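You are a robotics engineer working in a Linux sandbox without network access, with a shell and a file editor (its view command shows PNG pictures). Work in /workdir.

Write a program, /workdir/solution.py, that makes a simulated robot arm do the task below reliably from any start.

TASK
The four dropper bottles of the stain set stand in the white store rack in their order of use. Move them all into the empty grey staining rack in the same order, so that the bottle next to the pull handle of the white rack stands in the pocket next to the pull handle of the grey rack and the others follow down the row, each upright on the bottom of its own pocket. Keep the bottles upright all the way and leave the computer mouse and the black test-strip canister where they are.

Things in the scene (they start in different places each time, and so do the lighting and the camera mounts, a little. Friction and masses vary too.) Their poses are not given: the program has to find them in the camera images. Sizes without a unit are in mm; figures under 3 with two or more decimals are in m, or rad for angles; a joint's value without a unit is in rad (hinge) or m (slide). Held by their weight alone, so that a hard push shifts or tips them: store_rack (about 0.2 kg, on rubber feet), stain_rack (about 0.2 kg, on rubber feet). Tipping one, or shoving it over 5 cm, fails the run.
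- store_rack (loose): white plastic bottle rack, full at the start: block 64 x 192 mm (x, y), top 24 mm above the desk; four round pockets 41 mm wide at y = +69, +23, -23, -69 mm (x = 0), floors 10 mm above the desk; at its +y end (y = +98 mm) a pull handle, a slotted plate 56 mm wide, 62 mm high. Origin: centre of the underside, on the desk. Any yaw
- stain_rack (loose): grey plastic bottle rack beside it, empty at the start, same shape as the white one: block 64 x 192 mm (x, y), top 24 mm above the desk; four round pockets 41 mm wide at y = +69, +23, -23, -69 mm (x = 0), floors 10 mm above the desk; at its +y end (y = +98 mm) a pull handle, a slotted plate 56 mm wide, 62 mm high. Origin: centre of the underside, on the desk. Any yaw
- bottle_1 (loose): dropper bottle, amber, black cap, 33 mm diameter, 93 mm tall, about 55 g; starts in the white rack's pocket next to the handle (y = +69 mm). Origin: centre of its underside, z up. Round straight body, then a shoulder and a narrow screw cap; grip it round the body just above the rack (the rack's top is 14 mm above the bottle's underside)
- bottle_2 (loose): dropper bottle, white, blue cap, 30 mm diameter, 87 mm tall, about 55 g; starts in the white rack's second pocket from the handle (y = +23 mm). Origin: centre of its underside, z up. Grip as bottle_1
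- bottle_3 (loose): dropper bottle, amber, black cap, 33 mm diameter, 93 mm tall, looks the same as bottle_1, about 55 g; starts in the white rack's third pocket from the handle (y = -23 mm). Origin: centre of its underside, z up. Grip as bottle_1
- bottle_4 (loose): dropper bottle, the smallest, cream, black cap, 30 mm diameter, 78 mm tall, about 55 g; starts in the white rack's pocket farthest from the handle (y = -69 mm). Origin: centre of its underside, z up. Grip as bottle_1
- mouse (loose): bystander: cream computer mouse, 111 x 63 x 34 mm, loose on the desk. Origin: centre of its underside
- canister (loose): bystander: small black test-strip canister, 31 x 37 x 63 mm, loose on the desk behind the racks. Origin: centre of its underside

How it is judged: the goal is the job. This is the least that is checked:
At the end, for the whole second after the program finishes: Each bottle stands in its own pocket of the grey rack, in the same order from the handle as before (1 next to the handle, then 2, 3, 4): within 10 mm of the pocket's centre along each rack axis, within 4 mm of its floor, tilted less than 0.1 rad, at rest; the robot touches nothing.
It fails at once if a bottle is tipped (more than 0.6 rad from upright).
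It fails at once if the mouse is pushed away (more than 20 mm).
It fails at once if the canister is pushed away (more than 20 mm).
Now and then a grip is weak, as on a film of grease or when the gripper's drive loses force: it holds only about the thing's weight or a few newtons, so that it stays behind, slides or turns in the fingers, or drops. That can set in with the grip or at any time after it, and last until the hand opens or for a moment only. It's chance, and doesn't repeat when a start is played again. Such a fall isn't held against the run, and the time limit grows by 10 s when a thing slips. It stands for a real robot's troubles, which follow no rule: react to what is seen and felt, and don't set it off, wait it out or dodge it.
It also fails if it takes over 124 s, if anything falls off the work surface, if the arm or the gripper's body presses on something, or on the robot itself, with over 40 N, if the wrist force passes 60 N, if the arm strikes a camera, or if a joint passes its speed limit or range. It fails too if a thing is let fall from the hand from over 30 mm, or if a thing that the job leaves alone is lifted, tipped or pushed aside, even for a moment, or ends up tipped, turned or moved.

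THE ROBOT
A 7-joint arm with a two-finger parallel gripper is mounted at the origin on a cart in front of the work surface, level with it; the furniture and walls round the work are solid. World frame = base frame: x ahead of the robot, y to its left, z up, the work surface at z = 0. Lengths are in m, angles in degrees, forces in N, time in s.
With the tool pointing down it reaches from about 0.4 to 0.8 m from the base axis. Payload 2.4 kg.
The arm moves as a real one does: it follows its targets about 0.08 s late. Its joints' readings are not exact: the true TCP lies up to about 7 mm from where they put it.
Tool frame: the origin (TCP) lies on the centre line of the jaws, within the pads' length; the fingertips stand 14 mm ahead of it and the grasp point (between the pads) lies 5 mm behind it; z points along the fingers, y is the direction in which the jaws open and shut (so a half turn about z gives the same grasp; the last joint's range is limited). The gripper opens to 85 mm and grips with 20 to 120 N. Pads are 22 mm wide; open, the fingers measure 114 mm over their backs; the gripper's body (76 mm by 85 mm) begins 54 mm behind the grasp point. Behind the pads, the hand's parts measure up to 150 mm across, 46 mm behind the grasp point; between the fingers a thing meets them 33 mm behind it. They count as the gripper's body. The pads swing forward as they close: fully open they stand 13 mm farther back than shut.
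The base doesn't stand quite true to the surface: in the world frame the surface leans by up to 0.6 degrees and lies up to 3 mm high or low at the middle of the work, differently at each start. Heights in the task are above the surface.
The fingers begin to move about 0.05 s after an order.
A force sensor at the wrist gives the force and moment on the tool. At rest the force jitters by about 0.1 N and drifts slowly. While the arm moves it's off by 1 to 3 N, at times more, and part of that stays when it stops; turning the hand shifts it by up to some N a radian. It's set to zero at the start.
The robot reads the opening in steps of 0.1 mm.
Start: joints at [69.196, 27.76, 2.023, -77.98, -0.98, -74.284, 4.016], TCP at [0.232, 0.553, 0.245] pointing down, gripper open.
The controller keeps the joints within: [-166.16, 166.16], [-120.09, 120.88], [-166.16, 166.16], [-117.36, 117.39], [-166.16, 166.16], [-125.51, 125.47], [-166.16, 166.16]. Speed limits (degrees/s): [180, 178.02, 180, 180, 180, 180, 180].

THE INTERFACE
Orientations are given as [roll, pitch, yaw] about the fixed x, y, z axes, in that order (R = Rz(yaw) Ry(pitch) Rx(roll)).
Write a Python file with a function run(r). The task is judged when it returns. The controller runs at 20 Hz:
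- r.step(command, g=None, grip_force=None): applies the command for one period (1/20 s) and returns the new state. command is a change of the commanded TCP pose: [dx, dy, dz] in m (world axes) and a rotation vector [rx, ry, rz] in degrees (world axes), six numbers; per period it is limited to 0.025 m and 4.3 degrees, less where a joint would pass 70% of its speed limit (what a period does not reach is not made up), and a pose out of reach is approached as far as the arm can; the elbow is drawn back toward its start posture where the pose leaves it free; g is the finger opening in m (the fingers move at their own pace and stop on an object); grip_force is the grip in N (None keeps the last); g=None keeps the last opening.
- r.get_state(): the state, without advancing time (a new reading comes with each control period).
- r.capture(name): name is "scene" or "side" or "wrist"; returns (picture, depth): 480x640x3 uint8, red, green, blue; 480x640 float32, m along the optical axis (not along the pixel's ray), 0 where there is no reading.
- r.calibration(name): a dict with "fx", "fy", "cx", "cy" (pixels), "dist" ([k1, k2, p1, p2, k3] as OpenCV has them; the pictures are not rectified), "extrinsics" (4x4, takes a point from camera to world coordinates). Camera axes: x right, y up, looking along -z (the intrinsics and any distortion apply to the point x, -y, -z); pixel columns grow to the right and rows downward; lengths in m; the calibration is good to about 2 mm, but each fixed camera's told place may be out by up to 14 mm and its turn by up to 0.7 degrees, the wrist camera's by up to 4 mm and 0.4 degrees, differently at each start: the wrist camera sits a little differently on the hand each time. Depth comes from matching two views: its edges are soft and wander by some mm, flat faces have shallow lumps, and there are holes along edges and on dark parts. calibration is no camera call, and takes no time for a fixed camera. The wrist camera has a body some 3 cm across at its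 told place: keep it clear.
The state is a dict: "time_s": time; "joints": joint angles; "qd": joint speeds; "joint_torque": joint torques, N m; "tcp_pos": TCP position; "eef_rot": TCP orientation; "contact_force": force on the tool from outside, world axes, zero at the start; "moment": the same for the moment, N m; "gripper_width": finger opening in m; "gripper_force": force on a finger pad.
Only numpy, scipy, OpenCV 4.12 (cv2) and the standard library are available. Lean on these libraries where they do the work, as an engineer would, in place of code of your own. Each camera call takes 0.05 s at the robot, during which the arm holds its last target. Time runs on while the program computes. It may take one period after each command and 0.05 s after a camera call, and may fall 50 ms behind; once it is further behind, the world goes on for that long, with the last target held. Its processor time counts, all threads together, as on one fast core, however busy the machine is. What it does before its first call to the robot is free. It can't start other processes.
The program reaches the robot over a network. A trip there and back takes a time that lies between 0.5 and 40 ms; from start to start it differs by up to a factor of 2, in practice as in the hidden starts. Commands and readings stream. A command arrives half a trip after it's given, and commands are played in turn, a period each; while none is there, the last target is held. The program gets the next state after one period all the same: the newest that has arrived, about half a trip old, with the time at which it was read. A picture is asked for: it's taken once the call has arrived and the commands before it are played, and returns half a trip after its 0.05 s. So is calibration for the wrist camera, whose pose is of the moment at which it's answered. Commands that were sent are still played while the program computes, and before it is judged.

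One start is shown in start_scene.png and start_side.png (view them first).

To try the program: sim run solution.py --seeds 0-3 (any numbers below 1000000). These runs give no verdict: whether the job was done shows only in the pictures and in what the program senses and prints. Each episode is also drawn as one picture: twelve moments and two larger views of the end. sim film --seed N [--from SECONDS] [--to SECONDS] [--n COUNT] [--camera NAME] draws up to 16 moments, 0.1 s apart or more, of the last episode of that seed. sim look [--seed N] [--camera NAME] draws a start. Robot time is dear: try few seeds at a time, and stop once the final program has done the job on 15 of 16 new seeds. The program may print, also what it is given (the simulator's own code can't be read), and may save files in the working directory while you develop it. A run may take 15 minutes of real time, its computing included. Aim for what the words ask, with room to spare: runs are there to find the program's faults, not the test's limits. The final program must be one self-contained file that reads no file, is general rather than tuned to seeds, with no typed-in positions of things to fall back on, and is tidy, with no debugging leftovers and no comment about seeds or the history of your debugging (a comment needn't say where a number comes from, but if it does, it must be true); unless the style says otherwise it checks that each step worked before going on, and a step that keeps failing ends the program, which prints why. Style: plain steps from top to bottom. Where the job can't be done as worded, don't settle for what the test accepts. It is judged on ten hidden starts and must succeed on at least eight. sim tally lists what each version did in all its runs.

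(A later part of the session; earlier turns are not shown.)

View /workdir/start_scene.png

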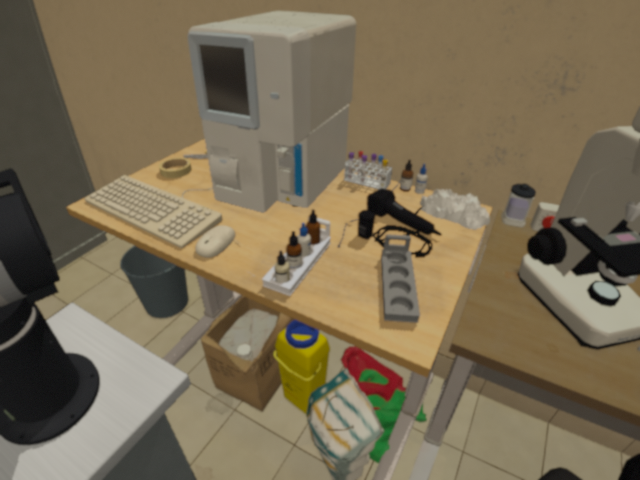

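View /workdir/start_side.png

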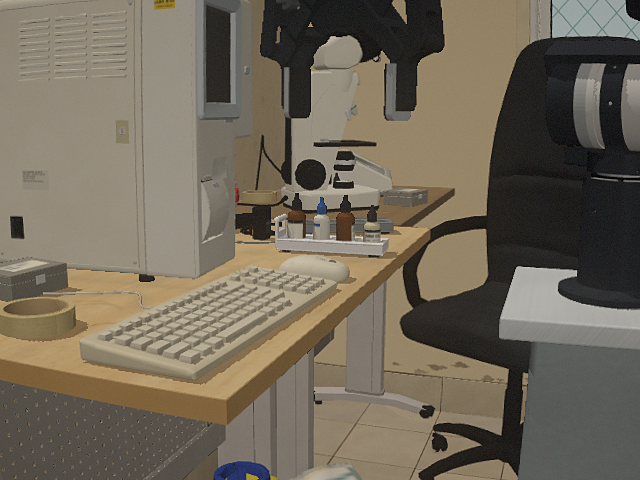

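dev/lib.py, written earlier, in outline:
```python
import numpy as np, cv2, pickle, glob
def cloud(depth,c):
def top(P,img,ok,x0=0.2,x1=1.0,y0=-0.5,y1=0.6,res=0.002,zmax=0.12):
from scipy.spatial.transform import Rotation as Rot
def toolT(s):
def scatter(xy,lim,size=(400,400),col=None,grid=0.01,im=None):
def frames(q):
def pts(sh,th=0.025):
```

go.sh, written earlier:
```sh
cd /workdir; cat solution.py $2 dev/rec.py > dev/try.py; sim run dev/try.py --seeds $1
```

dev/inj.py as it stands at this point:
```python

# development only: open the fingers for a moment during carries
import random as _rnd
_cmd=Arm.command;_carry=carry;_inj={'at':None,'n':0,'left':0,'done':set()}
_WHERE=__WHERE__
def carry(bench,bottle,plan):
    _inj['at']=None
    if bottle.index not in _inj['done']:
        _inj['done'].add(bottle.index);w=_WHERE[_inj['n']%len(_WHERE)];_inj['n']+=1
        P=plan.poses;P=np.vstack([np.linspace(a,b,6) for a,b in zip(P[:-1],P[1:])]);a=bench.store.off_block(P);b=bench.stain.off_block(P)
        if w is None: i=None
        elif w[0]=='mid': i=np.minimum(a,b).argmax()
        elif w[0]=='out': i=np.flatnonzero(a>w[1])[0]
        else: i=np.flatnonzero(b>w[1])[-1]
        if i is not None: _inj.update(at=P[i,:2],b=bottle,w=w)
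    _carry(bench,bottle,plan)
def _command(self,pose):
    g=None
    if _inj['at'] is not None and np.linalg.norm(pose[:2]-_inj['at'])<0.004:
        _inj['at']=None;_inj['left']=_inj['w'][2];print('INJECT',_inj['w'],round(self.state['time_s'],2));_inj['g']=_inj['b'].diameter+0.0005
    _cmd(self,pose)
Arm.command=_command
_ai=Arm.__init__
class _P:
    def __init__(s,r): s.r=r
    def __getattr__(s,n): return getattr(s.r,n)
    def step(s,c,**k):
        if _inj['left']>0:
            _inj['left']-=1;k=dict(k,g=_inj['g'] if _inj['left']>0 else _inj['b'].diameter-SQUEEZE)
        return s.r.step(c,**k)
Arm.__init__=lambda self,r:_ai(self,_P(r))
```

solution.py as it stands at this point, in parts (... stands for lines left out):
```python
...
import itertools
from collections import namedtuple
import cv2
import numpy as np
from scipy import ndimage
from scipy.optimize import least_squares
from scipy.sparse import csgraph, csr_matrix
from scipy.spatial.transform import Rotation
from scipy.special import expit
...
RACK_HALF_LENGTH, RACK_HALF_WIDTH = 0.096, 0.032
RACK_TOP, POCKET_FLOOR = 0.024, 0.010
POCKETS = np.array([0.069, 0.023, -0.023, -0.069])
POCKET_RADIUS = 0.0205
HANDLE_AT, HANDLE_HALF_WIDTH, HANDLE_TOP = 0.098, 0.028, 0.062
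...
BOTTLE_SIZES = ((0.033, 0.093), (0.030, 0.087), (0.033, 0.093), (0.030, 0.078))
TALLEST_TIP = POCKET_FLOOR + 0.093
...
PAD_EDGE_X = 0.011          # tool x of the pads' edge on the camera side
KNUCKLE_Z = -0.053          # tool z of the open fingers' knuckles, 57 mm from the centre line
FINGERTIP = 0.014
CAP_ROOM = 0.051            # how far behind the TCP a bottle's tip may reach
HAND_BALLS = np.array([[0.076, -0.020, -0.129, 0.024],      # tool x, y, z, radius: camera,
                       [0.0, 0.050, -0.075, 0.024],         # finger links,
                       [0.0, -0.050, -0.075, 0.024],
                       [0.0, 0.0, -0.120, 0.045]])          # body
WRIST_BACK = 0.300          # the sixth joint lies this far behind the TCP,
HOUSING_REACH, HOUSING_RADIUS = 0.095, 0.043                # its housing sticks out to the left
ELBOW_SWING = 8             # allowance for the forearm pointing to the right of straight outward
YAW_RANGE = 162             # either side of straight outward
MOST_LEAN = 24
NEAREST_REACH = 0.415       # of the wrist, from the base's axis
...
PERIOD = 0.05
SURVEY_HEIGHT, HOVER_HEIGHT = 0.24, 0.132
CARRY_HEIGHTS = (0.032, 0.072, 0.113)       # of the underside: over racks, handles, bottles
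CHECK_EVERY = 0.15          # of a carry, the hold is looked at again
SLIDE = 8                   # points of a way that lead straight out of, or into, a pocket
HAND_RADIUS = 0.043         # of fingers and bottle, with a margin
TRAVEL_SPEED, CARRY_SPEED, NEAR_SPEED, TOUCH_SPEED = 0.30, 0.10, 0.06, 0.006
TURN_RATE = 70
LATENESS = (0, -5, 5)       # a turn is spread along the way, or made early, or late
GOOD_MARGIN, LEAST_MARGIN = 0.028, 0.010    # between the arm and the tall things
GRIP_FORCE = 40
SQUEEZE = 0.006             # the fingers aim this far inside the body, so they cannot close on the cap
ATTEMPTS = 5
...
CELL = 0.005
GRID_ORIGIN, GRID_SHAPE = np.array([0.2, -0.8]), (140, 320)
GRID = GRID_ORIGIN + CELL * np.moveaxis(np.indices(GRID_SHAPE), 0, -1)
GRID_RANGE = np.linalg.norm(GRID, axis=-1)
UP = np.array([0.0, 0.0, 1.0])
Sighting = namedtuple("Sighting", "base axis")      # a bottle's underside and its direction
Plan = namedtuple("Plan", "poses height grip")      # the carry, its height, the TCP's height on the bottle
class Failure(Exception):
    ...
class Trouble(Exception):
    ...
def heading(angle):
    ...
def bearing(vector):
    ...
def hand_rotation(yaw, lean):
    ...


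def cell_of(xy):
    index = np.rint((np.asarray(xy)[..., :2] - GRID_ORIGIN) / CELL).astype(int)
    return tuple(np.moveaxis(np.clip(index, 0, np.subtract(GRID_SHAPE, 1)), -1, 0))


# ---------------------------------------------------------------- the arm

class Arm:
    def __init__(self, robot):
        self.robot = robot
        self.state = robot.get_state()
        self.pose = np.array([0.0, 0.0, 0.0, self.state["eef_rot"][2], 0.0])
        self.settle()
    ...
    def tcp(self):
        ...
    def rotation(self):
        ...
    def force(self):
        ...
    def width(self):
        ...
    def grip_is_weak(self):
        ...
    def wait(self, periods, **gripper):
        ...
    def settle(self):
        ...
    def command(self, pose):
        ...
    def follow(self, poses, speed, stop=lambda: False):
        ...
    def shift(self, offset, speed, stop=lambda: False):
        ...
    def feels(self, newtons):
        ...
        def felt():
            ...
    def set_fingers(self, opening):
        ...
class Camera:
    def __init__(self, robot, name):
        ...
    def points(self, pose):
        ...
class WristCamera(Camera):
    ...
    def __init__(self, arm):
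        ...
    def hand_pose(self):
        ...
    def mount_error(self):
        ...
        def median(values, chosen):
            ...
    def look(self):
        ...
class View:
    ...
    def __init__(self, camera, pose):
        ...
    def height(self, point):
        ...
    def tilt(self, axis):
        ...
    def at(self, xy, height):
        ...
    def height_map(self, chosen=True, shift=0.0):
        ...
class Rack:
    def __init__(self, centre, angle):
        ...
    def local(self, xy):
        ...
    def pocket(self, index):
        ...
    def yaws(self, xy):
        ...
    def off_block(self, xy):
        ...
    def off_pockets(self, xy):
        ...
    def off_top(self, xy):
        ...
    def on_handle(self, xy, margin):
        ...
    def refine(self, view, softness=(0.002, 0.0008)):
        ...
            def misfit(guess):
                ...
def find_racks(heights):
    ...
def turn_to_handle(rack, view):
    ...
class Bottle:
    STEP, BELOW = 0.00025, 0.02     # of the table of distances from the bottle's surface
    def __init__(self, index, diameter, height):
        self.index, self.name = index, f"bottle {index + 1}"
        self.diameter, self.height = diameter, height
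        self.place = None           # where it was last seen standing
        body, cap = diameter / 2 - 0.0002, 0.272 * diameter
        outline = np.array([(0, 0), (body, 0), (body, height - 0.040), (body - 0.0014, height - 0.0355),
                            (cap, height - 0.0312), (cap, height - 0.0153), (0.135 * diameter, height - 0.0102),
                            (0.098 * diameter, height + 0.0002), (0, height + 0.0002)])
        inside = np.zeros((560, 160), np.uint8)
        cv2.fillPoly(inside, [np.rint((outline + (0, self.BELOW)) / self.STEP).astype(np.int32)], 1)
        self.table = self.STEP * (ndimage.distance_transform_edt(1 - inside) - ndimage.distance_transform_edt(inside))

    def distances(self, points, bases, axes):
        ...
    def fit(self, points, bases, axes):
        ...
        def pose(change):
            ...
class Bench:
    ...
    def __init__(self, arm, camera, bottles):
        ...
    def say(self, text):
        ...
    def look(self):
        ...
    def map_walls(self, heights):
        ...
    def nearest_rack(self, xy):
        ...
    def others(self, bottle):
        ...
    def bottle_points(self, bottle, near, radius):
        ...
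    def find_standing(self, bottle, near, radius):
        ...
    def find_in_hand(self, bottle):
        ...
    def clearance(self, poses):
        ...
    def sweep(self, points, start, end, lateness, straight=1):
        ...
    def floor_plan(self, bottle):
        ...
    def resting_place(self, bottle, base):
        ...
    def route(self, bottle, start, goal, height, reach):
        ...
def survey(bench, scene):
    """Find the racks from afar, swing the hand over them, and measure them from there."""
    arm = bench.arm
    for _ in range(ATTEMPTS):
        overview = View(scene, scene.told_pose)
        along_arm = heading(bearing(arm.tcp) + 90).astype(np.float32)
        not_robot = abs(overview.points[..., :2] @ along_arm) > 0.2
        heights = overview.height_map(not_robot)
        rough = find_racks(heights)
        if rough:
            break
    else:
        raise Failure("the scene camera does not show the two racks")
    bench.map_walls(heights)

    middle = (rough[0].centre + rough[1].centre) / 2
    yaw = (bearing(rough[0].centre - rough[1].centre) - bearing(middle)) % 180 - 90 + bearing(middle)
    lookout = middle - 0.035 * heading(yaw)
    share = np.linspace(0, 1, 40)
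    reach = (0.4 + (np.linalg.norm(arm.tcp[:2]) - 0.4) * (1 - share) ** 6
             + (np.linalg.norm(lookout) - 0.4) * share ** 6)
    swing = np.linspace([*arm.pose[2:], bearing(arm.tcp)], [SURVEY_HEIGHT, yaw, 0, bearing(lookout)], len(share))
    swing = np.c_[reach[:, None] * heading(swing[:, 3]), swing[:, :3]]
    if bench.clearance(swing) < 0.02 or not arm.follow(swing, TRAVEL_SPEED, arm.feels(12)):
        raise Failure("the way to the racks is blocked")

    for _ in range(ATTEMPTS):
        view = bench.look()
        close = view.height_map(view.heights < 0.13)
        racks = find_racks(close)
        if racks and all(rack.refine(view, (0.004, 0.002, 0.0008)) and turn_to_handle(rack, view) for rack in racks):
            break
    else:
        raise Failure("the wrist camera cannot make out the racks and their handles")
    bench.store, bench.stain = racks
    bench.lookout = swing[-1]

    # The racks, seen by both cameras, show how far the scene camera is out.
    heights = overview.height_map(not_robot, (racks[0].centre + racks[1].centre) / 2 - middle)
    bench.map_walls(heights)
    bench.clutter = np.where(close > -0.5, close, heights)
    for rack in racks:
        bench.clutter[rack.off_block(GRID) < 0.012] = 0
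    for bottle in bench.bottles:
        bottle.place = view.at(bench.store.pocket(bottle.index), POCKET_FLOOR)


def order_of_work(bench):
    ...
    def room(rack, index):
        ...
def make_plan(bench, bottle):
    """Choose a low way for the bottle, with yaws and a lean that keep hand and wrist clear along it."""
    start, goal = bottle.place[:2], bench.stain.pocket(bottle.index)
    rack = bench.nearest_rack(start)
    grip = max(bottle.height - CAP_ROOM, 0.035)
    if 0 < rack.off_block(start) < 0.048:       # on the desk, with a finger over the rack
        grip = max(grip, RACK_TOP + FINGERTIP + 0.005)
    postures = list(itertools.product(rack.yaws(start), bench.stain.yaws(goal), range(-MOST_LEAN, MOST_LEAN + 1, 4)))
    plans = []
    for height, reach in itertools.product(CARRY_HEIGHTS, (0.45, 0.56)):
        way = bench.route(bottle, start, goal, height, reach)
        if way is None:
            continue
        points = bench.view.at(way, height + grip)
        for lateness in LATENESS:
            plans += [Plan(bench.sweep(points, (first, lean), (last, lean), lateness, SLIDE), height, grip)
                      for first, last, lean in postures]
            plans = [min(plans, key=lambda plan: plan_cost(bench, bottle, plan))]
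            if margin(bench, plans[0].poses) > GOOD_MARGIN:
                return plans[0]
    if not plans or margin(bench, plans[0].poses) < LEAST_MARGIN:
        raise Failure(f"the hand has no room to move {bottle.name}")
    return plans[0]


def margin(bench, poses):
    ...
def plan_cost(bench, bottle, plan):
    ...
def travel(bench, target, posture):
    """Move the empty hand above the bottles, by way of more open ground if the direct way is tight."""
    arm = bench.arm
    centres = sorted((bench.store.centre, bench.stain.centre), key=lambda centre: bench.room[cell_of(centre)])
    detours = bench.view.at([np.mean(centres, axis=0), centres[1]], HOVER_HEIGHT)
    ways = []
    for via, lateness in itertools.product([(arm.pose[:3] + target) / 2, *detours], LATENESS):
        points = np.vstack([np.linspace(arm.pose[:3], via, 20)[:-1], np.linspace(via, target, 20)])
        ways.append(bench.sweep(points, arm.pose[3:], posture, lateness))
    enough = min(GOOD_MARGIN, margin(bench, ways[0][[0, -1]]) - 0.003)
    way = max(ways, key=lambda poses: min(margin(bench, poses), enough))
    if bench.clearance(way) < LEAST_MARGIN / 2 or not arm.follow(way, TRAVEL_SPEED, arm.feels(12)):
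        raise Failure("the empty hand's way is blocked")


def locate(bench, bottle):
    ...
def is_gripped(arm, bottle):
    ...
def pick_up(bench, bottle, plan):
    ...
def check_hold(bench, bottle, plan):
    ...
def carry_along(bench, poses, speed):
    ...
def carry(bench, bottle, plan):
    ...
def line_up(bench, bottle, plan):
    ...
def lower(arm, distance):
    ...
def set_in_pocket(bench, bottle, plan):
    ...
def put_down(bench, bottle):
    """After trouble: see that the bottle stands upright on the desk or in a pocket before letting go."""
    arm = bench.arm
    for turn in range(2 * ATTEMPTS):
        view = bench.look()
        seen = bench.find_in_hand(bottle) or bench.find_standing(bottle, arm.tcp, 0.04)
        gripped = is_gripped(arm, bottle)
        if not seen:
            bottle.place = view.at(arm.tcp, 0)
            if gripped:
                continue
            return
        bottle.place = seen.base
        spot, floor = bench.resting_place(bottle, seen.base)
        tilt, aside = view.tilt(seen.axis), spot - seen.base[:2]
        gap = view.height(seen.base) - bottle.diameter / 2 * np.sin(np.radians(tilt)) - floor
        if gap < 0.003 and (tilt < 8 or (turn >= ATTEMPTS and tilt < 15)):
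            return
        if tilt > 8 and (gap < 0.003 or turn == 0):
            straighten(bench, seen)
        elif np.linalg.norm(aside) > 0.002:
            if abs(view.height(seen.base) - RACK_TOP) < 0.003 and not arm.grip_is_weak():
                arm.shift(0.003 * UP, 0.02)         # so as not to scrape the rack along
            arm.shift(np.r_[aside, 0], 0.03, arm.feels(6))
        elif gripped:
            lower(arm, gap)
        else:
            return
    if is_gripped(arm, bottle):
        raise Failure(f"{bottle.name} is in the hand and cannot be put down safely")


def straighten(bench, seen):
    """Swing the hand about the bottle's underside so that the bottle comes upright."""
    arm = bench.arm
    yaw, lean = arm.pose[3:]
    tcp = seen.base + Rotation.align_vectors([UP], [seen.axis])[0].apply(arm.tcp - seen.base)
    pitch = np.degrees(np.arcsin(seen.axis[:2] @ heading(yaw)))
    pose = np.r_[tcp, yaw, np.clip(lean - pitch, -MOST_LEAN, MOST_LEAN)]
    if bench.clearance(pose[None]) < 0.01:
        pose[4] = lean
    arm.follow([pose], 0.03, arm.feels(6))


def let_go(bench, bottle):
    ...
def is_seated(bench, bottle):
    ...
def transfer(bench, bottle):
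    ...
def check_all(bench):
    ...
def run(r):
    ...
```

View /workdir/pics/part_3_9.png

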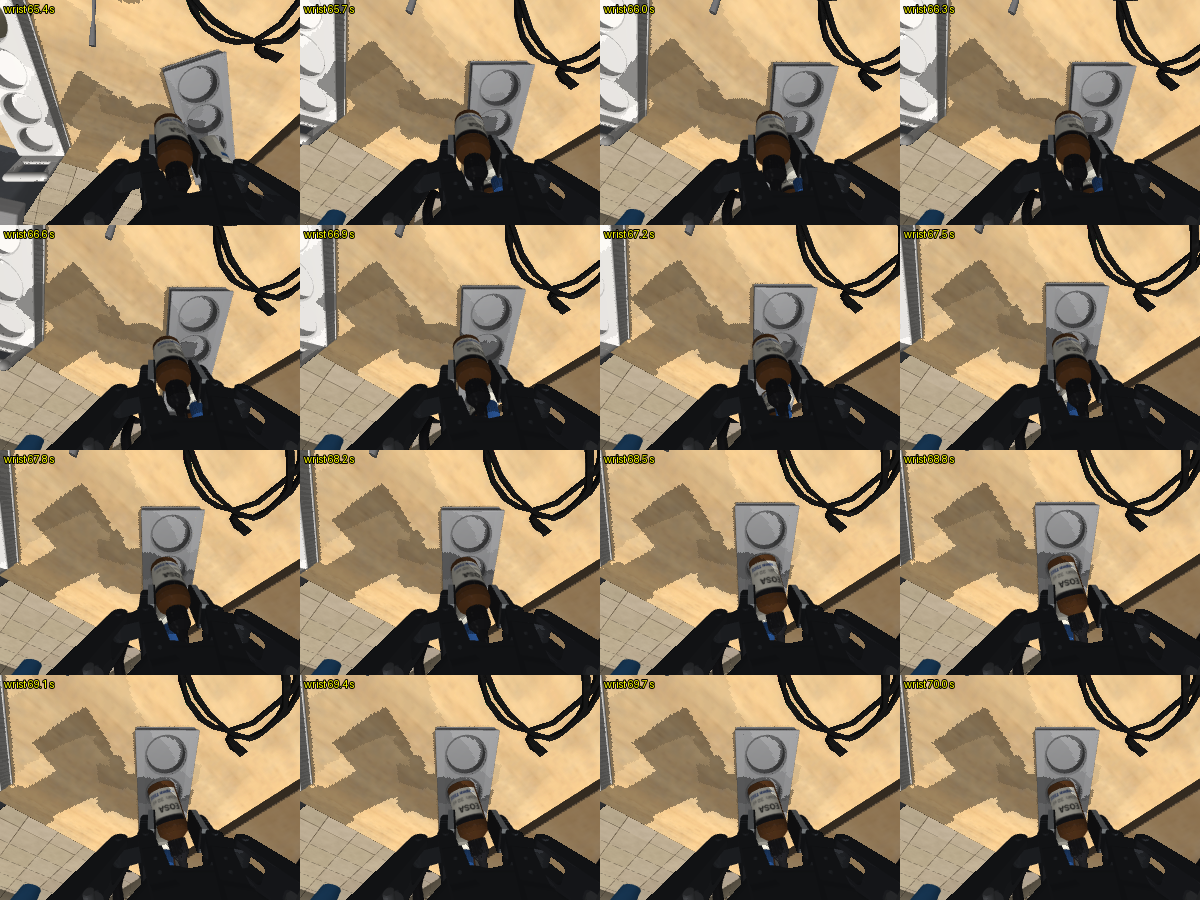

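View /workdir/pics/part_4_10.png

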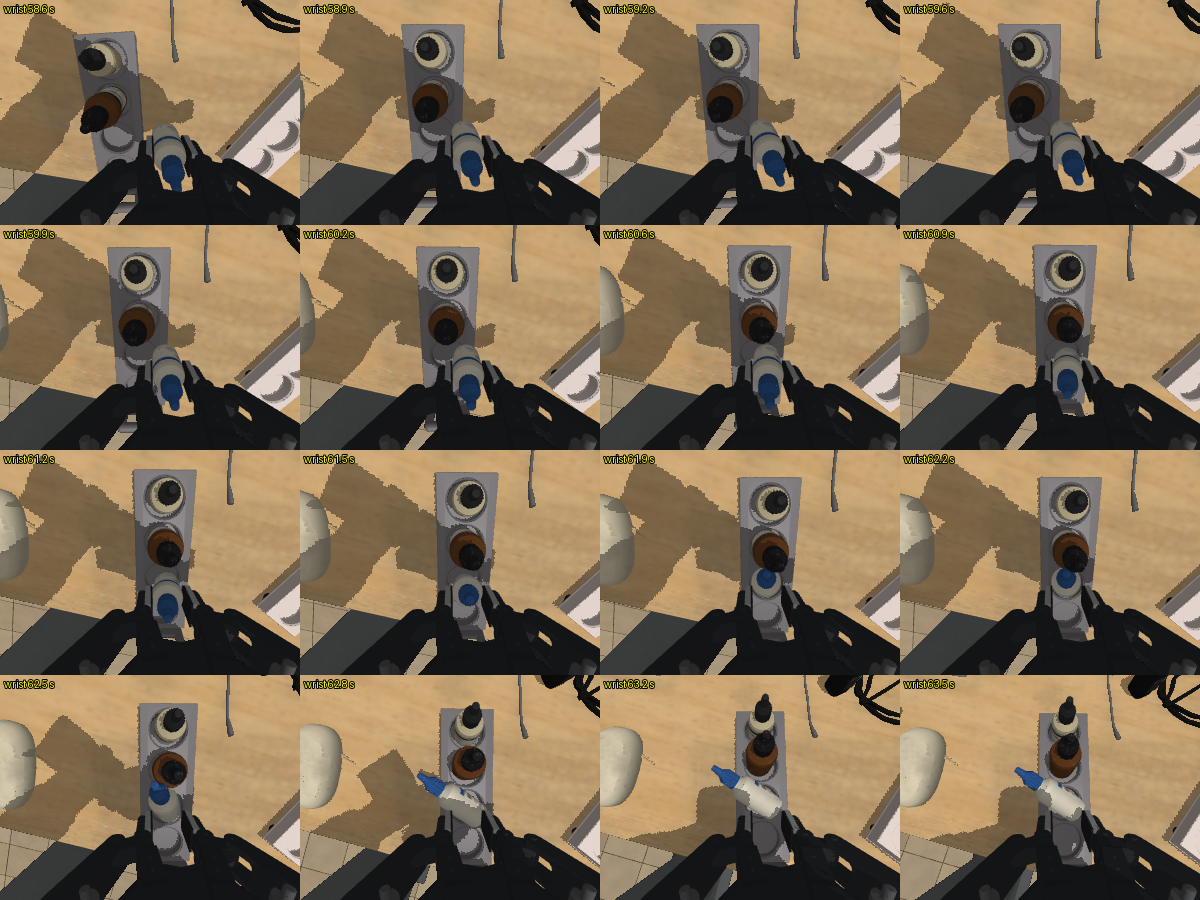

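```bash
cd /workdir; python3 - <<'E'
s=open('solution.py').read()
def between(a,b,new):
    global s
    i=s.index(a);j=s.index(b,i);s=s[:i]+new+s[j:]
def rep(a,b):
    global s
    assert a in s,a
    s=s.replace(a,b)
between('        if gap < 0.003 and (tilt','        elif gripped:\n','''        on_rack = bench.nearest_rack(seen.base).off_block(seen.base) < bottle.diameter / 2
        on_rack &= view.height(seen.base) < RACK_TOP + 0.003 and np.linalg.norm(aside) > 0.004
        if gap < 0.003 and (tilt < 8 or (turn >= ATTEMPTS and tilt < 15)):
            return
        if gripped and on_rack and gap >= 0.003 and turn < ATTEMPTS:
            lift_clear(bench, bottle, seen)
        elif tilt > 8 and (gap < 0.003 or not straightened):
            straighten(bench, seen)
            straightened = True
        elif np.linalg.norm(aside) > 0.002:
            arm.shift(np.r_[aside, 0], 0.04, arm.feels(6))
''')
rep('''    arm = bench.arm
    for turn in range(2 * ATTEMPTS):''','''    arm, straightened = bench.arm, False
    for turn in range(2 * ATTEMPTS):''')
rep('def straighten(','''def lift_clear(bench, bottle, seen):
    """Lift a bottle that has come down on a rack, as dragging would topple it. Grip it afresh if it stays."""
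    arm = bench.arm
    arm.shift(0.006 * UP, 0.03)
    bench.look()
    now = bench.find_in_hand(bottle)
    if now and now.base[2] < seen.base[2] + 0.003:
        arm.shift((now.base[2] + bottle.grip - arm.tcp[2]) * UP, 0.02, arm.feels(5))
        arm.set_fingers(bottle.diameter + 0.003)        # the pads still fence it in
        arm.set_fingers(bottle.diameter - SQUEEZE)


def straighten(''')
rep("    grip = max(bottle.height - CAP_ROOM, 0.035)\n","    grip = bottle.grip\n")
rep('''        self.place = None  ''','''        self.grip = max(height - CAP_ROOM, 0.035)       # the TCP's height above its underside
        self.place = None  ''')
open('solution.py','w').write(s)
E
rm dev/rec/*; sed "s/__WHERE__/[('in',0.0,999),('in',-0.015,999),('out',0.0,999),None]/; s/        if _inj\['left'\]>0:/        if k.get('g'): _inj['left']=0\n        if _inj['left']>0:/" dev/inj.py > dev/inj2.py; bash dev/go.sh 9,10 dev/inj2.py
```

```text
seed 9: ran (99.67 s, 1.03 s of it while the program computed)
  peaks (forces smoothed over 0.04 s; joint_speed as a share of its limit): {'wrist_N': 10.97, 'joint_speed': 0.43}
  printed:
    INJECT ('in', 0.0, 999) 14.53
     15.0 s  trouble with bottle 1: the grip gave way
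     23.6 s  bottle 1 stands 1.5 mm from its pocket's centre, -0.4 mm above its floor, tilted 0.6 degrees
    INJECT ('in', -0.015, 999) 33.47
     34.0 s  trouble with bottle 2: the grip gave way
     42.2 s  bottle 2 stands 0.6 mm from its pocket's centre, 0.2 mm above its floor, tilted 0.7 degrees
    INJECT ('out', 0.0, 999) 50.86
     51.5 s  trouble with bottle 3: the grip gave way
     60.3 s  bottle 3 stands 224.8 mm from its pocket's centre, -0.4 mm above its floor, tilted 0.8 degrees
     76.6 s  bottle 3 stands 0.3 mm from its pocket's centre, -0.6 mm above its floor, tilted 0.8 degrees
     95.8 s  bottle 4 stands 0.7 mm from its pocket's centre, 0.1 mm above its floor, tilted 1.0 degrees
     97.5 s  bottle 1 stands 3.8 mm from its pocket's centre, -0.7 mm above its floor, tilted 1.8 degrees
     97.6 s  bottle 2 stands 1.8 mm from its pocket's centre, 0.5 mm above its floor, tilted 0.4 degrees
     97.7 s  bottle 3 stands 1.4 mm from its pocket's centre, -0.5 mm above its floor, tilted 1.7 degrees
     97.8 s  bottle 4 stands 1.7 mm from its pocket's centre, 0.6 mm above its floor, tilted 1.6 degrees
    Done: all four bottles stand in the staining rack.
    REC /workdir/dev/rec/24148185.pkl
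seed 10: ran (110.4 s, 1.01 s of it while the program computed)
  peaks (forces smoothed over 0.04 s; joint_speed as a share of its limit): {'wrist_N': 8.84, 'joint_speed': 0.53}
  printed:
    INJECT ('in', 0.0, 999) 14.49
     15.3 s  trouble with bottle 4: the grip gave way
     23.6 s  bottle 4 stands 46.1 mm from its pocket's centre, 0.5 mm above its floor, tilted 0.8 degrees
     39.4 s  bottle 4 stands 0.1 mm from its pocket's centre, 0.5 mm above its floor, tilted 0.9 degrees
    INJECT ('in', -0.015, 999) 51.4
     52.0 s  trouble with bottle 3: the grip gave way
     60.3 s  bottle 3 stands 0.1 mm from its pocket's centre, 0.1 mm above its floor, tilted 0.6 degrees
    INJECT ('out', 0.0, 999) 67.49
     68.3 s  trouble with bottle 2: the grip gave way
     76.4 s  bottle 2 stands 236.7 mm from its pocket's centre, 0.5 mm above its floor, tilted 0.5 degrees
     90.2 s  bottle 2 stands 1.2 mm from its pocket's centre, 0.6 mm above its floor, tilted 0.7 degrees
    106.9 s  bottle 1 stands 1.1 mm from its pocket's centre, -0.0 mm above its floor, tilted 0.8 degrees
    108.3 s  bottle 1 stands 1.0 mm from its pocket's centre, 0.0 mm above its floor, tilted 1.5 degrees
    108.4 s  bottle 2 stands 1.1 mm from its pocket's centre, 0.6 mm above its floor, tilted 0.9 degrees
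    108.5 s  bottle 3 stands 1.3 mm from its pocket's centre, -0.1 mm above its floor, tilted 1.7 degrees
    108.5 s  bottle 4 stands 0.6 mm from its pocket's centre, 0.5 mm above its floor, tilted 1.3 degrees
    Done: all four bottles stand in the staining rack.
    REC /workdir/dev/rec/24150360.pkl
seed 9 drawn, picture: /workdir/pics/film_42_9.png
seed 10 drawn, picture: /workdir/pics/film_42_10.png
2 run
```

```bash
cd /workdir; sed -n '352,600p' solution.py; sed -n '/^def put_down/,/^def straighten/p' solution.py; awk 'length>120{print FILENAME": "FNR}' solution.py; grep -n print solution.py; wc -l solution.py
```

```text
        return True


def find_racks(heights):
    """The full rack and the empty rack in a height map; either end may be the handle's."""
    layers = [((heights > low) & (heights < high)).astype(np.float32)
              for low, high in ((-0.5, 0.007), (0.016, 0.034), (0.045, 0.115))]
    patch = CELL * np.moveaxis(np.indices((51, 51)) - 25, 0, -1)
    in_reach = (GRID_RANGE > 0.38) & (GRID_RANGE < 0.8)
    best = [(-np.inf, None)] * 2
    for angle in range(0, 180, 6):
        model = Rack((0, 0), angle)
        block, pockets = model.off_block(patch), model.off_pockets(patch)
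        ring, inner = (block > 0.006) & (block < 0.022), block < -0.003
        kernels = (0.5 * ring - 2.0 * inner, 1.0 * (model.off_top(patch) < 0.002) - ring, 1.0 * (pockets < 0))
        desk, top, bottles = (cv2.filter2D(layer, -1, kernel, borderType=cv2.BORDER_CONSTANT)
                              for layer, kernel in zip(layers, kernels))
        for which, score in enumerate((desk + top + 3 * np.minimum(bottles, 80), desk + top - 3 * bottles)):
            score = np.where(in_reach & ((bottles > 30) == (which == 0)), score, -np.inf)
            cell = np.unravel_index(score.argmax(), GRID_SHAPE)
            if score[cell] > best[which][0]:
                best[which] = score[cell], Rack(GRID[cell], angle)
    (full_score, full), (empty_score, empty) = best
    if min(full_score, empty_score) < 200 or np.linalg.norm(full.centre - empty.centre) < 2 * RACK_HALF_WIDTH:
        return None
    return full, empty


def turn_to_handle(rack, view):
    """Point the rack's angle at the end where the handle stands. False if that is unclear."""
    plate = view.points[view.solid & (view.heights > 0.035) & (view.heights < HANDLE_TOP + 0.005)]
    ahead, behind = (Rack(rack.centre, rack.angle + turn).on_handle(plate, 0.008).sum() for turn in (0, 180))
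    if behind > ahead:
        rack.angle += 180
    return max(ahead, behind) > 3 * min(ahead, behind) + 30


# ---------------------------------------------------------------- the bottles

class Bottle:
    STEP, BELOW = 0.00025, 0.02     # of the table of distances from the bottle's surface

    def __init__(self, index, diameter, height):
        self.index, self.name = index, f"bottle {index + 1}"
        self.diameter, self.height = diameter, height
        self.grip = max(height - CAP_ROOM, 0.035)       # the TCP's height above its underside
        self.place = None           # where it was last seen standing
        body, cap = diameter / 2 - 0.0002, 0.272 * diameter
        outline = np.array([(0, 0), (body, 0), (body, height - 0.040), (body - 0.0014, height - 0.0355),
                            (cap, height - 0.0312), (cap, height - 0.0153), (0.135 * diameter, height - 0.0102),
                            (0.098 * diameter, height + 0.0002), (0, height + 0.0002)])
        inside = np.zeros((560, 160), np.uint8)
        cv2.fillPoly(inside, [np.rint((outline + (0, self.BELOW)) / self.STEP).astype(np.int32)], 1)
        self.table = self.STEP * (ndimage.distance_transform_edt(1 - inside) - ndimage.distance_transform_edt(inside))

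    def distances(self, points, bases, axes):
        """From each pose of the bottle to each point: off its surface, and up its axis."""
        up = axes @ points.T - np.sum(axes * bases, axis=1)[:, None]
        squared = np.sum(points ** 2, axis=1) - 2 * bases @ points.T + np.sum(bases ** 2, axis=1)[:, None]
        out = np.sqrt(np.maximum(squared - up ** 2, 0))
        cells = [(up + self.BELOW) / self.STEP, out / self.STEP]
        return ndimage.map_coordinates(self.table, cells, order=1, mode="nearest"), up

    def fit(self, points, bases, axes):
        """Refine the best of the guessed poses. None if the bottle is not there."""
        if len(points) < 100:
            return None
        off = self.distances(points[::len(points) // 300 + 1], bases, axes)[0]
        best = np.sum(np.exp(-(off / 0.003) ** 2) - (off < -0.004), axis=1).argmax()
        points = points[abs(self.distances(points, bases[[best]], axes[[best]])[0][0]) < 0.008]
        if len(points) < 100:
            return None
        points = points[::len(points) // 1500 + 1]

        def pose(change):
            axis = axes[best] + np.r_[change[3:], 0] / 50
            return (bases[best] + change[:3] / 1000)[None], (axis / np.linalg.norm(axis))[None]

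        result = least_squares(lambda change: 1000 * self.distances(points, *pose(change - 10))[0][0],
                               np.full(5, 10.0), loss="cauchy", diff_step=0.01, ftol=1e-4, max_nfev=25)
        base, axis = pose(result.x - 10)
        on = abs(result.fun) < 1.5
        on_top = on & (self.distances(points, base, axis)[1][0] > self.height - 0.035)
        if on.mean() < 0.8 or on_top.sum() < 40 or axis[0, 2] < np.cos(np.radians(35)):
            return None
        return Sighting(base[0], axis[0])


# ---------------------------------------------------------------- the bench

class Bench:
    """What is known of the desk: the racks, the bottles, and the things to keep clear of."""

    def __init__(self, arm, camera, bottles):
        self.arm, self.camera, self.bottles = arm, camera, bottles
        self.store = self.stain = self.view = self.clutter = self.room = self.lookout = None

    def say(self, text):
        print(f"{self.arm.state['time_s']:5.1f} s  {text}")

    def look(self):
        self.view = self.camera.look()
        return self.view

    def map_walls(self, heights):
        """Note each cell's distance from the things too tall to reach over."""
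        tall = cv2.morphologyEx((heights > 0.13).astype(np.uint8), cv2.MORPH_CLOSE, np.ones((5, 5)))
        _, labels, stats, _ = cv2.connectedComponentsWithStats(tall)
        tall = (tall > 0) & (stats[labels, cv2.CC_STAT_AREA] > 8)
        self.room = CELL * ndimage.distance_transform_edt(~tall)

    def nearest_rack(self, xy):
        return min(self.store, self.stain, key=lambda rack: rack.off_block(xy))

    def others(self, bottle):
        return [other.place for other in self.bottles if other is not bottle]

    def bottle_points(self, bottle, near, radius):
        """The points round a place that belong neither to the hand, the racks nor another bottle."""
        points = self.view.points[self.view.solid & (self.view.heights > RACK_TOP + 0.005)]
        points = points[np.linalg.norm(points[:, :2] - near[:2], axis=1) < radius].astype(float)
        x, y, z = self.arm.rotation.inv().apply(points - self.arm.tcp).T
        gap = self.arm.width / 2 - 0.002 - 0.25 * np.maximum(-z - 0.035, 0)
        keep = (z > -0.057) & ~((abs(x) < 0.022) & (z < FINGERTIP + 0.003) & (abs(y) > gap))
        for rack in (self.store, self.stain):
            keep &= ~(rack.on_handle(points, 0.007) & (self.view.height(points) < HANDLE_TOP + 0.004))
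        for place in self.others(bottle):
            keep &= np.linalg.norm(points[:, :2] - place[:2], axis=1) > 0.022
        return points[keep]

    def find_standing(self, bottle, near, radius):
        steps = np.arange(-radius, radius + 0.001, 0.004)
        places = near[:2] + np.array(list(itertools.product(steps, steps)))
        bases = np.vstack([self.view.at(places, height) for height in (0, POCKET_FLOOR, RACK_TOP)])
        return bottle.fit(self.bottle_points(bottle, near, radius + 0.035), bases, np.tile(UP, (len(bases), 1)))

    def find_in_hand(self, bottle):
        """Look for the bottle between the fingers, however it has slid or turned there."""
        tcp, ahead = self.arm.tcp, np.r_[heading(self.arm.pose[3]), 0]
        shift, drop, turn = np.array(list(itertools.product(
            np.arange(-0.012, 0.013, 0.004), np.arange(0.030, 0.090, 0.004), np.radians(np.arange(-24, 25, 8))))).T
        axes = np.outer(np.cos(turn), UP) + np.outer(np.sin(turn), ahead)
        bases = tcp + np.outer(shift, ahead) - drop[:, None] * axes
        return bottle.fit(self.bottle_points(bottle, tcp, 0.055), bases, axes)

    def clearance(self, poses):
        """The least distance of the hand and the wrist from the tall things, over these poses."""
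        rotation = hand_rotation(poses[:, 3], poses[:, 4])
        balls = [(poses[:, :3] + rotation.apply(ball[:3]), ball[3]) for ball in HAND_BALLS]
        fingers = rotation.apply(UP)
        wrist = poses[:, :3] - WRIST_BACK * fingers
        forearm = np.c_[heading(bearing(wrist) - ELBOW_SWING), np.full(len(poses), -0.8)]
        left = np.cross(forearm, fingers)
        left /= np.linalg.norm(left, axis=1)[:, None]
        balls += [(wrist + share * HOUSING_REACH * left, HOUSING_RADIUS) for share in (0, 0.5, 1)]
        return min(self.room[cell_of(centres)].min() - radius for centres, radius in balls)

    def sweep(self, points, start, end, lateness, straight=1):
        """Poses along the points that turn from one (yaw, lean) to another where there is room.

        Lateness moves the turn toward the end, or the start if negative. The hand does not
        turn on the first and the last `straight` points.
        """
        turn = np.linalg.norm(np.diff(points, axis=0), axis=1) + 1e-9
        turn *= np.clip(self.room[cell_of(points[1:])] - 0.13, 1e-4, 0.04) * np.exp(lateness * turn.cumsum() / turn.sum())
        turn[:straight - 1] = turn[len(points) - straight:] = 0
        share = np.r_[0, np.cumsum(turn)] / turn.sum()
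        return np.c_[points, start + np.outer(share, np.subtract(end, start))]

    def floor_plan(self, bottle):
        """The heights of all that stands round this bottle, and each cell's distance from the desk's edge."""
        heights = self.clutter.copy()
        for rack in (self.store, self.stain):
            heights[rack.off_block(GRID) < 0.002] = RACK_TOP
            heights[rack.on_handle(GRID, 0.004)] = HANDLE_TOP
        for place in self.others(bottle):
            heights[np.linalg.norm(GRID - place[:2], axis=-1) < 0.017] = TALLEST_TIP
        desk = ndimage.binary_fill_holes(ndimage.binary_closing(heights > -0.5, iterations=2))
        return heights, CELL * ndimage.distance_transform_edt(desk)

    def resting_place(self, bottle, base):
        """Where to put a bottle down, and how high that is: a pocket if it is over a rack, else bare desk."""
        xy, height, radius = base[:2], self.view.height(base), bottle.diameter / 2
        heights, to_edge = self.floor_plan(bottle)
        roomy = CELL * ndimage.distance_transform_edt(heights < 0.04) > HAND_RADIUS - 0.005
        bare = np.minimum(CELL * ndimage.distance_transform_edt(heights < 0.006), to_edge) > radius + 0.005
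        if height < POCKET_FLOOR / 2 or (bare & roomy)[cell_of(xy)]:
            return xy, 0

        rack = self.nearest_rack(xy)
        pocket = min(map(rack.pocket, range(len(POCKETS))), key=lambda place: np.linalg.norm(place - xy))
        over_rack = rack.off_block(xy) < (radius if height > RACK_TOP - 0.003 else 0)
        jaws_across = abs(heading(rack.angle) @ heading(self.arm.pose[3])) > 0.94
        if over_rack and heights[cell_of(pocket)] < TALLEST_TIP and (jaws_across or roomy[cell_of(pocket)]):
            return pocket, POCKET_FLOOR

        distances = np.where(bare & roomy, np.linalg.norm(GRID - xy, axis=-1), np.inf)
        if distances.min() > 0.08:
            raise Failure(f"there is nowhere to put {bottle.name} down")
        return GRID[np.unravel_index(distances.argmin(), GRID_SHAPE)], 0

    def route(self, bottle, start, goal, height, reach):
        """The safest way for a bottle carried at this height, this far from the base if it can, or None."""
        heights, to_edge = self.floor_plan(bottle)
        space = CELL * ndimage.distance_transform_edt(heights < height - 0.005)
        free = (space > HAND_RADIUS) & (to_edge > 0.015) & (self.room > 0.06) & (GRID_RANGE > 0.39)
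        cost = 1 + 4 * ndimage.uniform_filter(1.0 * (abs(heights) > 0.005), 7)
        for distance, wanted in ((space, HAND_RADIUS + 0.015), (to_edge, 0.05), (self.room, 0.14), (GRID_RANGE, reach)):
            cost += 200 * np.maximum(wanted - distance, 0)

        number = np.arange(heights.size).reshape(GRID_SHAPE)
        links = []
        for move in ((0, 1), (1, 0), (1, 1), (1, -1), (1, 2), (2, 1), (1, -2), (2, -1)):
            both = free & np.roll(free, move, (0, 1))
            links.append(np.c_[number[both], np.roll(number, move, (0, 1))[both], np.hypot(*move) * cost[both]])

        # Near other bottles or a handle the hand slides straight, along or across the row, until it is free.
        first, last = heights.size, heights.size + 1
        for node, xy in ((first, start), (last, goal)):
            for turn, reach in ((90, 0.08), (-90, 0.08), (0, 0.03), (180, 0.03)):
                for steps in range(int(reach / CELL) + 1):
                    cell = cell_of(xy + steps * CELL * heading(self.nearest_rack(xy).angle + turn))
                    if free[cell]:
                        links.append([[node, number[cell], 1 + 5 * steps]])
                    if free[cell] or space[cell] < 0.017:
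                        break
        links = np.vstack(links)
        graph = csr_matrix((links[:, 2], links[:, :2].T.astype(int)), shape=(last + 1, last + 1))
        before = csgraph.dijkstra(graph, directed=False, indices=first, return_predecessors=True)[1]
        if before[last] < 0:
            return None
        cells = [before[last]]
        while before[cells[-1]] != first:
            cells.append(before[cells[-1]])
        way = ndimage.gaussian_filter1d(GRID.reshape(-1, 2)[cells[::-1]], 1.5, axis=0, mode="nearest")
        return np.vstack([np.linspace(start, way[0], SLIDE), way, np.linspace(way[-1], goal, SLIDE)])


# ---------------------------------------------------------------- the steps

def survey(bench, scene):
    """Find the racks from afar, swing the hand over them, and measure them from there."""
    arm = bench.arm
    for _ in range(ATTEMPTS):
        overview = View(scene, scene.told_pose)
        along_arm = heading(bearing(arm.tcp) + 90).astype(np.float32)
        not_robot = abs(overview.points[..., :2] @ along_arm) > 0.2
        heights = overview.height_map(not_robot)
        rough = find_racks(heights)
def put_down(bench, bottle):
    """After trouble: see that the bottle stands upright on the desk or in a pocket before letting go."""
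    arm, straightened = bench.arm, False
    for turn in range(2 * ATTEMPTS):
        view = bench.look()
        seen = bench.find_in_hand(bottle) or bench.find_standing(bottle, arm.tcp, 0.04)
        gripped = is_gripped(arm, bottle)
        if not seen:
            bottle.place = view.at(arm.tcp, 0)
            if gripped:
                continue
            return
        bottle.place = seen.base
        spot, floor = bench.resting_place(bottle, seen.base)
        tilt, aside = view.tilt(seen.axis), spot - seen.base[:2]
        gap = view.height(seen.base) - bottle.diameter / 2 * np.sin(np.radians(tilt)) - floor
        on_rack = bench.nearest_rack(seen.base).off_block(seen.base) < bottle.diameter / 2
        on_rack &= view.height(seen.base) < RACK_TOP + 0.003 and np.linalg.norm(aside) > 0.004
        if gap < 0.003 and (tilt < 8 or (turn >= ATTEMPTS and tilt < 15)):
            return
        if gripped and on_rack and gap >= 0.003 and turn < ATTEMPTS:
            lift_clear(bench, bottle, seen)
        elif tilt > 8 and (gap < 0.003 or not straightened):
            straighten(bench, seen)
            straightened = True
        elif np.linalg.norm(aside) > 0.002:
            arm.shift(np.r_[aside, 0], 0.04, arm.feels(6))
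        elif gripped:
            lower(arm, gap)
        else:
            return
    if is_gripped(arm, bottle):
        raise Failure(f"{bottle.name} is in the hand and cannot be put down safely")


def lift_clear(bench, bottle, seen):
    """Lift a bottle that has come down on a rack, as dragging would topple it. Grip it afresh if it stays."""
    arm = bench.arm
    arm.shift(0.006 * UP, 0.03)
    bench.look()
    now = bench.find_in_hand(bottle)
    if now and now.base[2] < seen.base[2] + 0.003:
        arm.shift((now.base[2] + bottle.grip - arm.tcp[2]) * UP, 0.02, arm.feels(5))
        arm.set_fingers(bottle.diameter + 0.003)        # the pads still fence it in
        arm.set_fingers(bottle.diameter - SQUEEZE)


def straighten(bench, seen):
solution.py: 516
450:        print(f"{self.arm.state['time_s']:5.1f} s  {text}")
913:        print("Done: all four bottles stand in the staining rack.")
915:        print(f"Stopped: {failure}.")
915 solution.py
```

```bash
cd /workdir; cp solution.py dev/old.py; python3 - <<'E'
s=open('solution.py').read()
def between(a,b,new):
    global s
    i=s.index(a);j=s.index(b,i);s=s[:i]+new+s[j:]
def rep(a,b):
    global s
    assert a in s,a
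    s=s.replace(a,b)
between('    def resting_place(self','    def route(self','''    def resting_place(self, bottle, base):
        """Where to put a bottle down, and how high that is: a pocket if it is over a rack, else bare desk."""
        xy, height, radius = base[:2], self.view.height(base), bottle.diameter / 2
        heights, to_edge = self.floor_plan(bottle)
        fingertips = self.arm.tcp[2] - FINGERTIP - 0.004 - base[2]      # above the bottle's underside
        bare = np.minimum(distance_from(heights > 0.006), to_edge) > radius + 0.005
        bare &= distance_from(heights > fingertips) > HAND_RADIUS
        if height < POCKET_FLOOR / 2 or bare[cell_of(xy)]:
            return xy, 0

        rack = self.nearest_rack(xy)
        pocket = min(map(rack.pocket, range(len(POCKETS))), key=lambda place: np.linalg.norm(place - xy))
        over_rack = rack.off_block(xy) < (radius if height > RACK_TOP - 0.003 else 0)
        jaws_across = abs(heading(rack.angle) @ heading(self.arm.pose[3])) > 0.94
        space = distance_from(heights > RACK_TOP + 0.005)[cell_of(pocket)]
        if over_rack and space > (radius if jaws_across else HAND_RADIUS):
            return pocket, POCKET_FLOOR

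        distances = np.where(bare, np.linalg.norm(GRID - xy, axis=-1), np.inf)
        if distances.min() > 0.08:
            raise Failure(f"there is nowhere to put {bottle.name} down")
        return GRID[np.unravel_index(distances.argmin(), GRID_SHAPE)], 0

''')
rep('''# ---------------------------------------------------------------- the arm
''','''def distance_from(cells):
    return CELL * ndimage.distance_transform_edt(~cells)


# ---------------------------------------------------------------- the arm
''')
rep('''        tall = (tall > 0) & (stats[labels, cv2.CC_STAT_AREA] > 8)
        self.room = CELL * ndimage.distance_transform_edt(~tall)
''','''        self.room = distance_from((tall > 0) & (stats[labels, cv2.CC_STAT_AREA] > 8))
''')
rep("return heights, CELL * ndimage.distance_transform_edt(desk)","return heights, distance_from(~desk)")
rep("space = CELL * ndimage.distance_transform_edt(heights < height - 0.005)","space = distance_from(heights >= height - 0.005)")
rep('''            for turn, reach in ((90, 0.08), (-90, 0.08), (0, 0.03), (180, 0.03)):
                for steps in range(int(reach / CELL) + 1):''','''            for turn, farthest in ((90, 0.08), (-90, 0.08), (0, 0.03), (180, 0.03)):
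                for steps in range(int(farthest / CELL) + 1):''')
rep('''        turn *= np.clip(self.room[cell_of(points[1:])] - 0.13, 1e-4, 0.04) * np.exp(lateness * turn.cumsum() / turn.sum())
''','''        turn *= np.exp(lateness * turn.cumsum() / turn.sum())
        turn *= np.clip(self.room[cell_of(points[1:])] - 0.13, 1e-4, 0.04)
''')
rep('''        def pose(change):
''','''        def pose(change):       # mm of shift, and mm that the axis leans in 50 mm
''')
rep('''*pose(change - 10))[0][0],
                               np.full(5, 10.0), loss="cauchy", diff_step=0.01, ftol=1e-4, max_nfev=25)
        base, axis = pose(result.x - 10)''','''*pose(change))[0][0],
                               np.zeros(5), loss="cauchy", ftol=1e-4, max_nfev=25)
        base, axis = pose(result.x)''')
rep('''    layers = [((heights > low)''','''    # Correlate the desk, the rack's top and the bottles, each a band of heights, with the rack's plan.
    layers = [((heights > low)''')
rep('''        on_rack = bench.nearest_rack(seen.base).off_block(seen.base) < bottle.diameter / 2
        on_rack &= view.height(seen.base) < RACK_TOP + 0.003 and np.linalg.norm(aside) > 0.004
        if gap < 0.003 and (tilt < 8 or (turn >= ATTEMPTS and tilt < 15)):
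            return
        if gripped and on_rack and gap >= 0.003 and turn < ATTEMPTS:
            lift_clear(bench, bottle, seen)
        elif tilt > 8 and (gap < 0.003 or not straightened):''','''        standing = gap < 0.003
        on_rack = (bench.nearest_rack(seen.base).off_block(seen.base) < bottle.diameter / 2
                   and view.height(seen.base) < RACK_TOP + 0.003 and np.linalg.norm(aside) > 0.004)
        if standing and tilt < (8 if turn < ATTEMPTS else 15):
            return
        if gripped and on_rack and not standing and turn < ATTEMPTS:
            lift_clear(bench, bottle, seen)
        elif tilt > 8 and (standing or not straightened):''')
open('solution.py','w').write(s)
E
cd dev; cat > cmp.py <<'E'
from lib import *
import sys,time;sys.path.insert(0,'..')
import solution,old
d=load(sorted(glob.glob('rec/*.pkl'))[0]);out=[]
for S in (solution,old):
  B=[S.Bottle(i,*z) for i,z in enumerate(S.BOTTLE_SIZES)]
  class R:
    def calibration(s,n): return d['cal'][n]
    def capture(s,n): return s.im
  r=R();cam=S.Camera(r,'wrist');arm=S.Arm.__new__(S.Arm);b=S.Bench(arm,None,B);b.store,b.stain=[S.Rack(*x) for x in d['racks']];o=[]
  for x in B:x.place=np.zeros(3)
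  t=time.process_time()
  for n,im,s in d['shots'][4:]:
    if s['tcp_pos'][2]>0.1: continue
    r.im=im;arm.state=s;arm.pose=np.r_[s['tcp_pos'],s['eef_rot'][2],s['eef_rot'][1]];b.view=S.View(cam,toolT(s)@d['mount'])
    a=b.find_in_hand(B[0 if s['gripper_width']>0.0306 else 3]);o.append(np.r_[a] if a else np.full(6,np.nan))
  out.append(np.array(o));print(time.process_time()-t,len(o),np.isnan(out[-1][:,0]).sum())
print(np.nanpercentile(abs(out[0]-out[1]),[50,90,100],axis=0)*1000)
E
python3 cmp.py; cd ..; sim run solution.py --seeds 100-103
```

```text
1.7767144 37 0
1.7680580680000002 37 0
[[0.0327 0.0222 0.0294 0.716  0.4776 0.0082]
 [0.0661 0.0645 0.0506 1.2129 1.5413 0.0685]
 [0.1235 0.126  0.0608 1.8172 2.4294 0.1751]]
seed 100: ran (74.82 s, 0.68 s of it while the program computed)
  peaks (forces smoothed over 0.04 s; joint_speed as a share of its limit): {'wrist_N': 11.14, 'joint_speed': 0.66}
  printed:
     20.6 s  bottle 4 stands 1.3 mm from its pocket's centre, 0.7 mm above its floor, tilted 2.2 degrees
     37.6 s  bottle 3 stands 1.0 mm from its pocket's centre, 0.0 mm above its floor, tilted 1.7 degrees
     53.8 s  bottle 2 stands 1.0 mm from its pocket's centre, 0.5 mm above its floor, tilted 0.4 degrees
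     70.2 s  bottle 1 stands 1.4 mm from its pocket's centre, -0.2 mm above its floor, tilted 0.6 degrees
     73.1 s  bottle 1 stands 1.7 mm from its pocket's centre, -0.4 mm above its floor, tilted 0.8 degrees
     73.2 s  bottle 2 stands 1.6 mm from its pocket's centre, 0.5 mm above its floor, tilted 0.7 degrees
     73.3 s  bottle 3 stands 0.2 mm from its pocket's centre, -0.1 mm above its floor, tilted 1.1 degrees
     73.4 s  bottle 4 stands 1.4 mm from its pocket's centre, 0.7 mm above its floor, tilted 1.0 degrees
    Done: all four bottles stand in the staining rack.
seed 101: ran (75.1 s, 0.65 s of it while the program computed)
  peaks (forces smoothed over 0.04 s; joint_speed as a share of its limit): {'wrist_N': 12.06, 'joint_speed': 0.45}
  printed:
     20.6 s  bottle 1 stands 2.2 mm from its pocket's centre, -0.3 mm above its floor, tilted 0.7 degrees
     36.2 s  bottle 2 stands 0.8 mm from its pocket's centre, 0.3 mm above its floor, tilted 0.2 degrees
     53.4 s  bottle 3 stands 0.6 mm from its pocket's centre, -0.0 mm above its floor, tilted 0.7 degrees
     70.0 s  bottle 4 stands 0.4 mm from its pocket's centre, 0.1 mm above its floor, tilted 0.6 degrees
     73.4 s  bottle 1 stands 2.2 mm from its pocket's centre, -0.2 mm above its floor, tilted 0.8 degrees
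     73.5 s  bottle 2 stands 1.6 mm from its pocket's centre, 0.5 mm above its floor, tilted 2.2 degrees
     73.6 s  bottle 3 stands 0.2 mm from its pocket's centre, -0.3 mm above its floor, tilted 0.5 degrees
     73.7 s  bottle 4 stands 1.9 mm from its pocket's centre, 0.4 mm above its floor, tilted 1.4 degrees
    Done: all four bottles stand in the staining rack.
seed 102: ran (69.64 s, 0.68 s of it while the program computed)
  peaks (forces smoothed over 0.04 s; joint_speed as a share of its limit): {'wrist_N': 5.97, 'joint_speed': 0.38}
  printed:
     20.1 s  bottle 1 stands 1.0 mm from its pocket's centre, 0.0 mm above its floor, tilted 0.6 degrees
     36.1 s  bottle 2 stands 1.3 mm from its pocket's centre, 0.6 mm above its floor, tilted 0.6 degrees
     51.1 s  bottle 3 stands 0.9 mm from its pocket's centre, -0.0 mm above its floor, tilted 0.5 degrees
     65.6 s  bottle 4 stands 0.6 mm from its pocket's centre, 0.5 mm above its floor, tilted 0.8 degrees
     68.0 s  bottle 1 stands 1.2 mm from its pocket's centre, -0.2 mm above its floor, tilted 0.7 degrees
     68.1 s  bottle 2 stands 1.4 mm from its pocket's centre, 0.5 mm above its floor, tilted 1.4 degrees
     68.2 s  bottle 3 stands 0.7 mm from its pocket's centre, -0.1 mm above its floor, tilted 0.3 degrees
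     68.2 s  bottle 4 stands 1.2 mm from its pocket's centre, 0.7 mm above its floor, tilted 0.5 degrees
    Done: all four bottles stand in the staining rack.
seed 103: ran (73.91 s, 0.71 s of it while the program computed)
  peaks (forces smoothed over 0.04 s; joint_speed as a share of its limit): {'wrist_N': 8.08, 'joint_speed': 0.44}
  printed:
     21.1 s  bottle 1 stands 0.6 mm from its pocket's centre, -0.7 mm above its floor, tilted 1.0 degrees
     36.1 s  bottle 2 stands 0.9 mm from its pocket's centre, 0.1 mm above its floor, tilted 0.9 degrees
     52.7 s  bottle 3 stands 0.2 mm from its pocket's centre, -0.5 mm above its floor, tilted 0.9 degrees
     70.2 s  bottle 4 stands 1.0 mm from its pocket's centre, 0.1 mm above its floor, tilted 0.9 degrees
     72.2 s  bottle 1 stands 0.6 mm from its pocket's centre, -0.6 mm above its floor, tilted 0.8 degrees
     72.3 s  bottle 2 stands 1.1 mm from its pocket's centre, 0.3 mm above its floor, tilted 1.4 degrees
     72.4 s  bottle 3 stands 1.5 mm from its pocket's centre, -0.3 mm above its floor, tilted 0.1 degrees
     72.5 s  bottle 4 stands 2.7 mm from its pocket's centre, 0.2 mm above its floor, tilted 1.6 degrees
    Done: all four bottles stand in the staining rack.
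seed 100 drawn, picture: /workdir/pics/film_46_100.png
seed 101 drawn, picture: /workdir/pics/film_46_101.png
seed 102 drawn, picture: /workdir/pics/film_46_102.png
seed 103 drawn, picture: /workdir/pics/film_46_103.png
4 run
```

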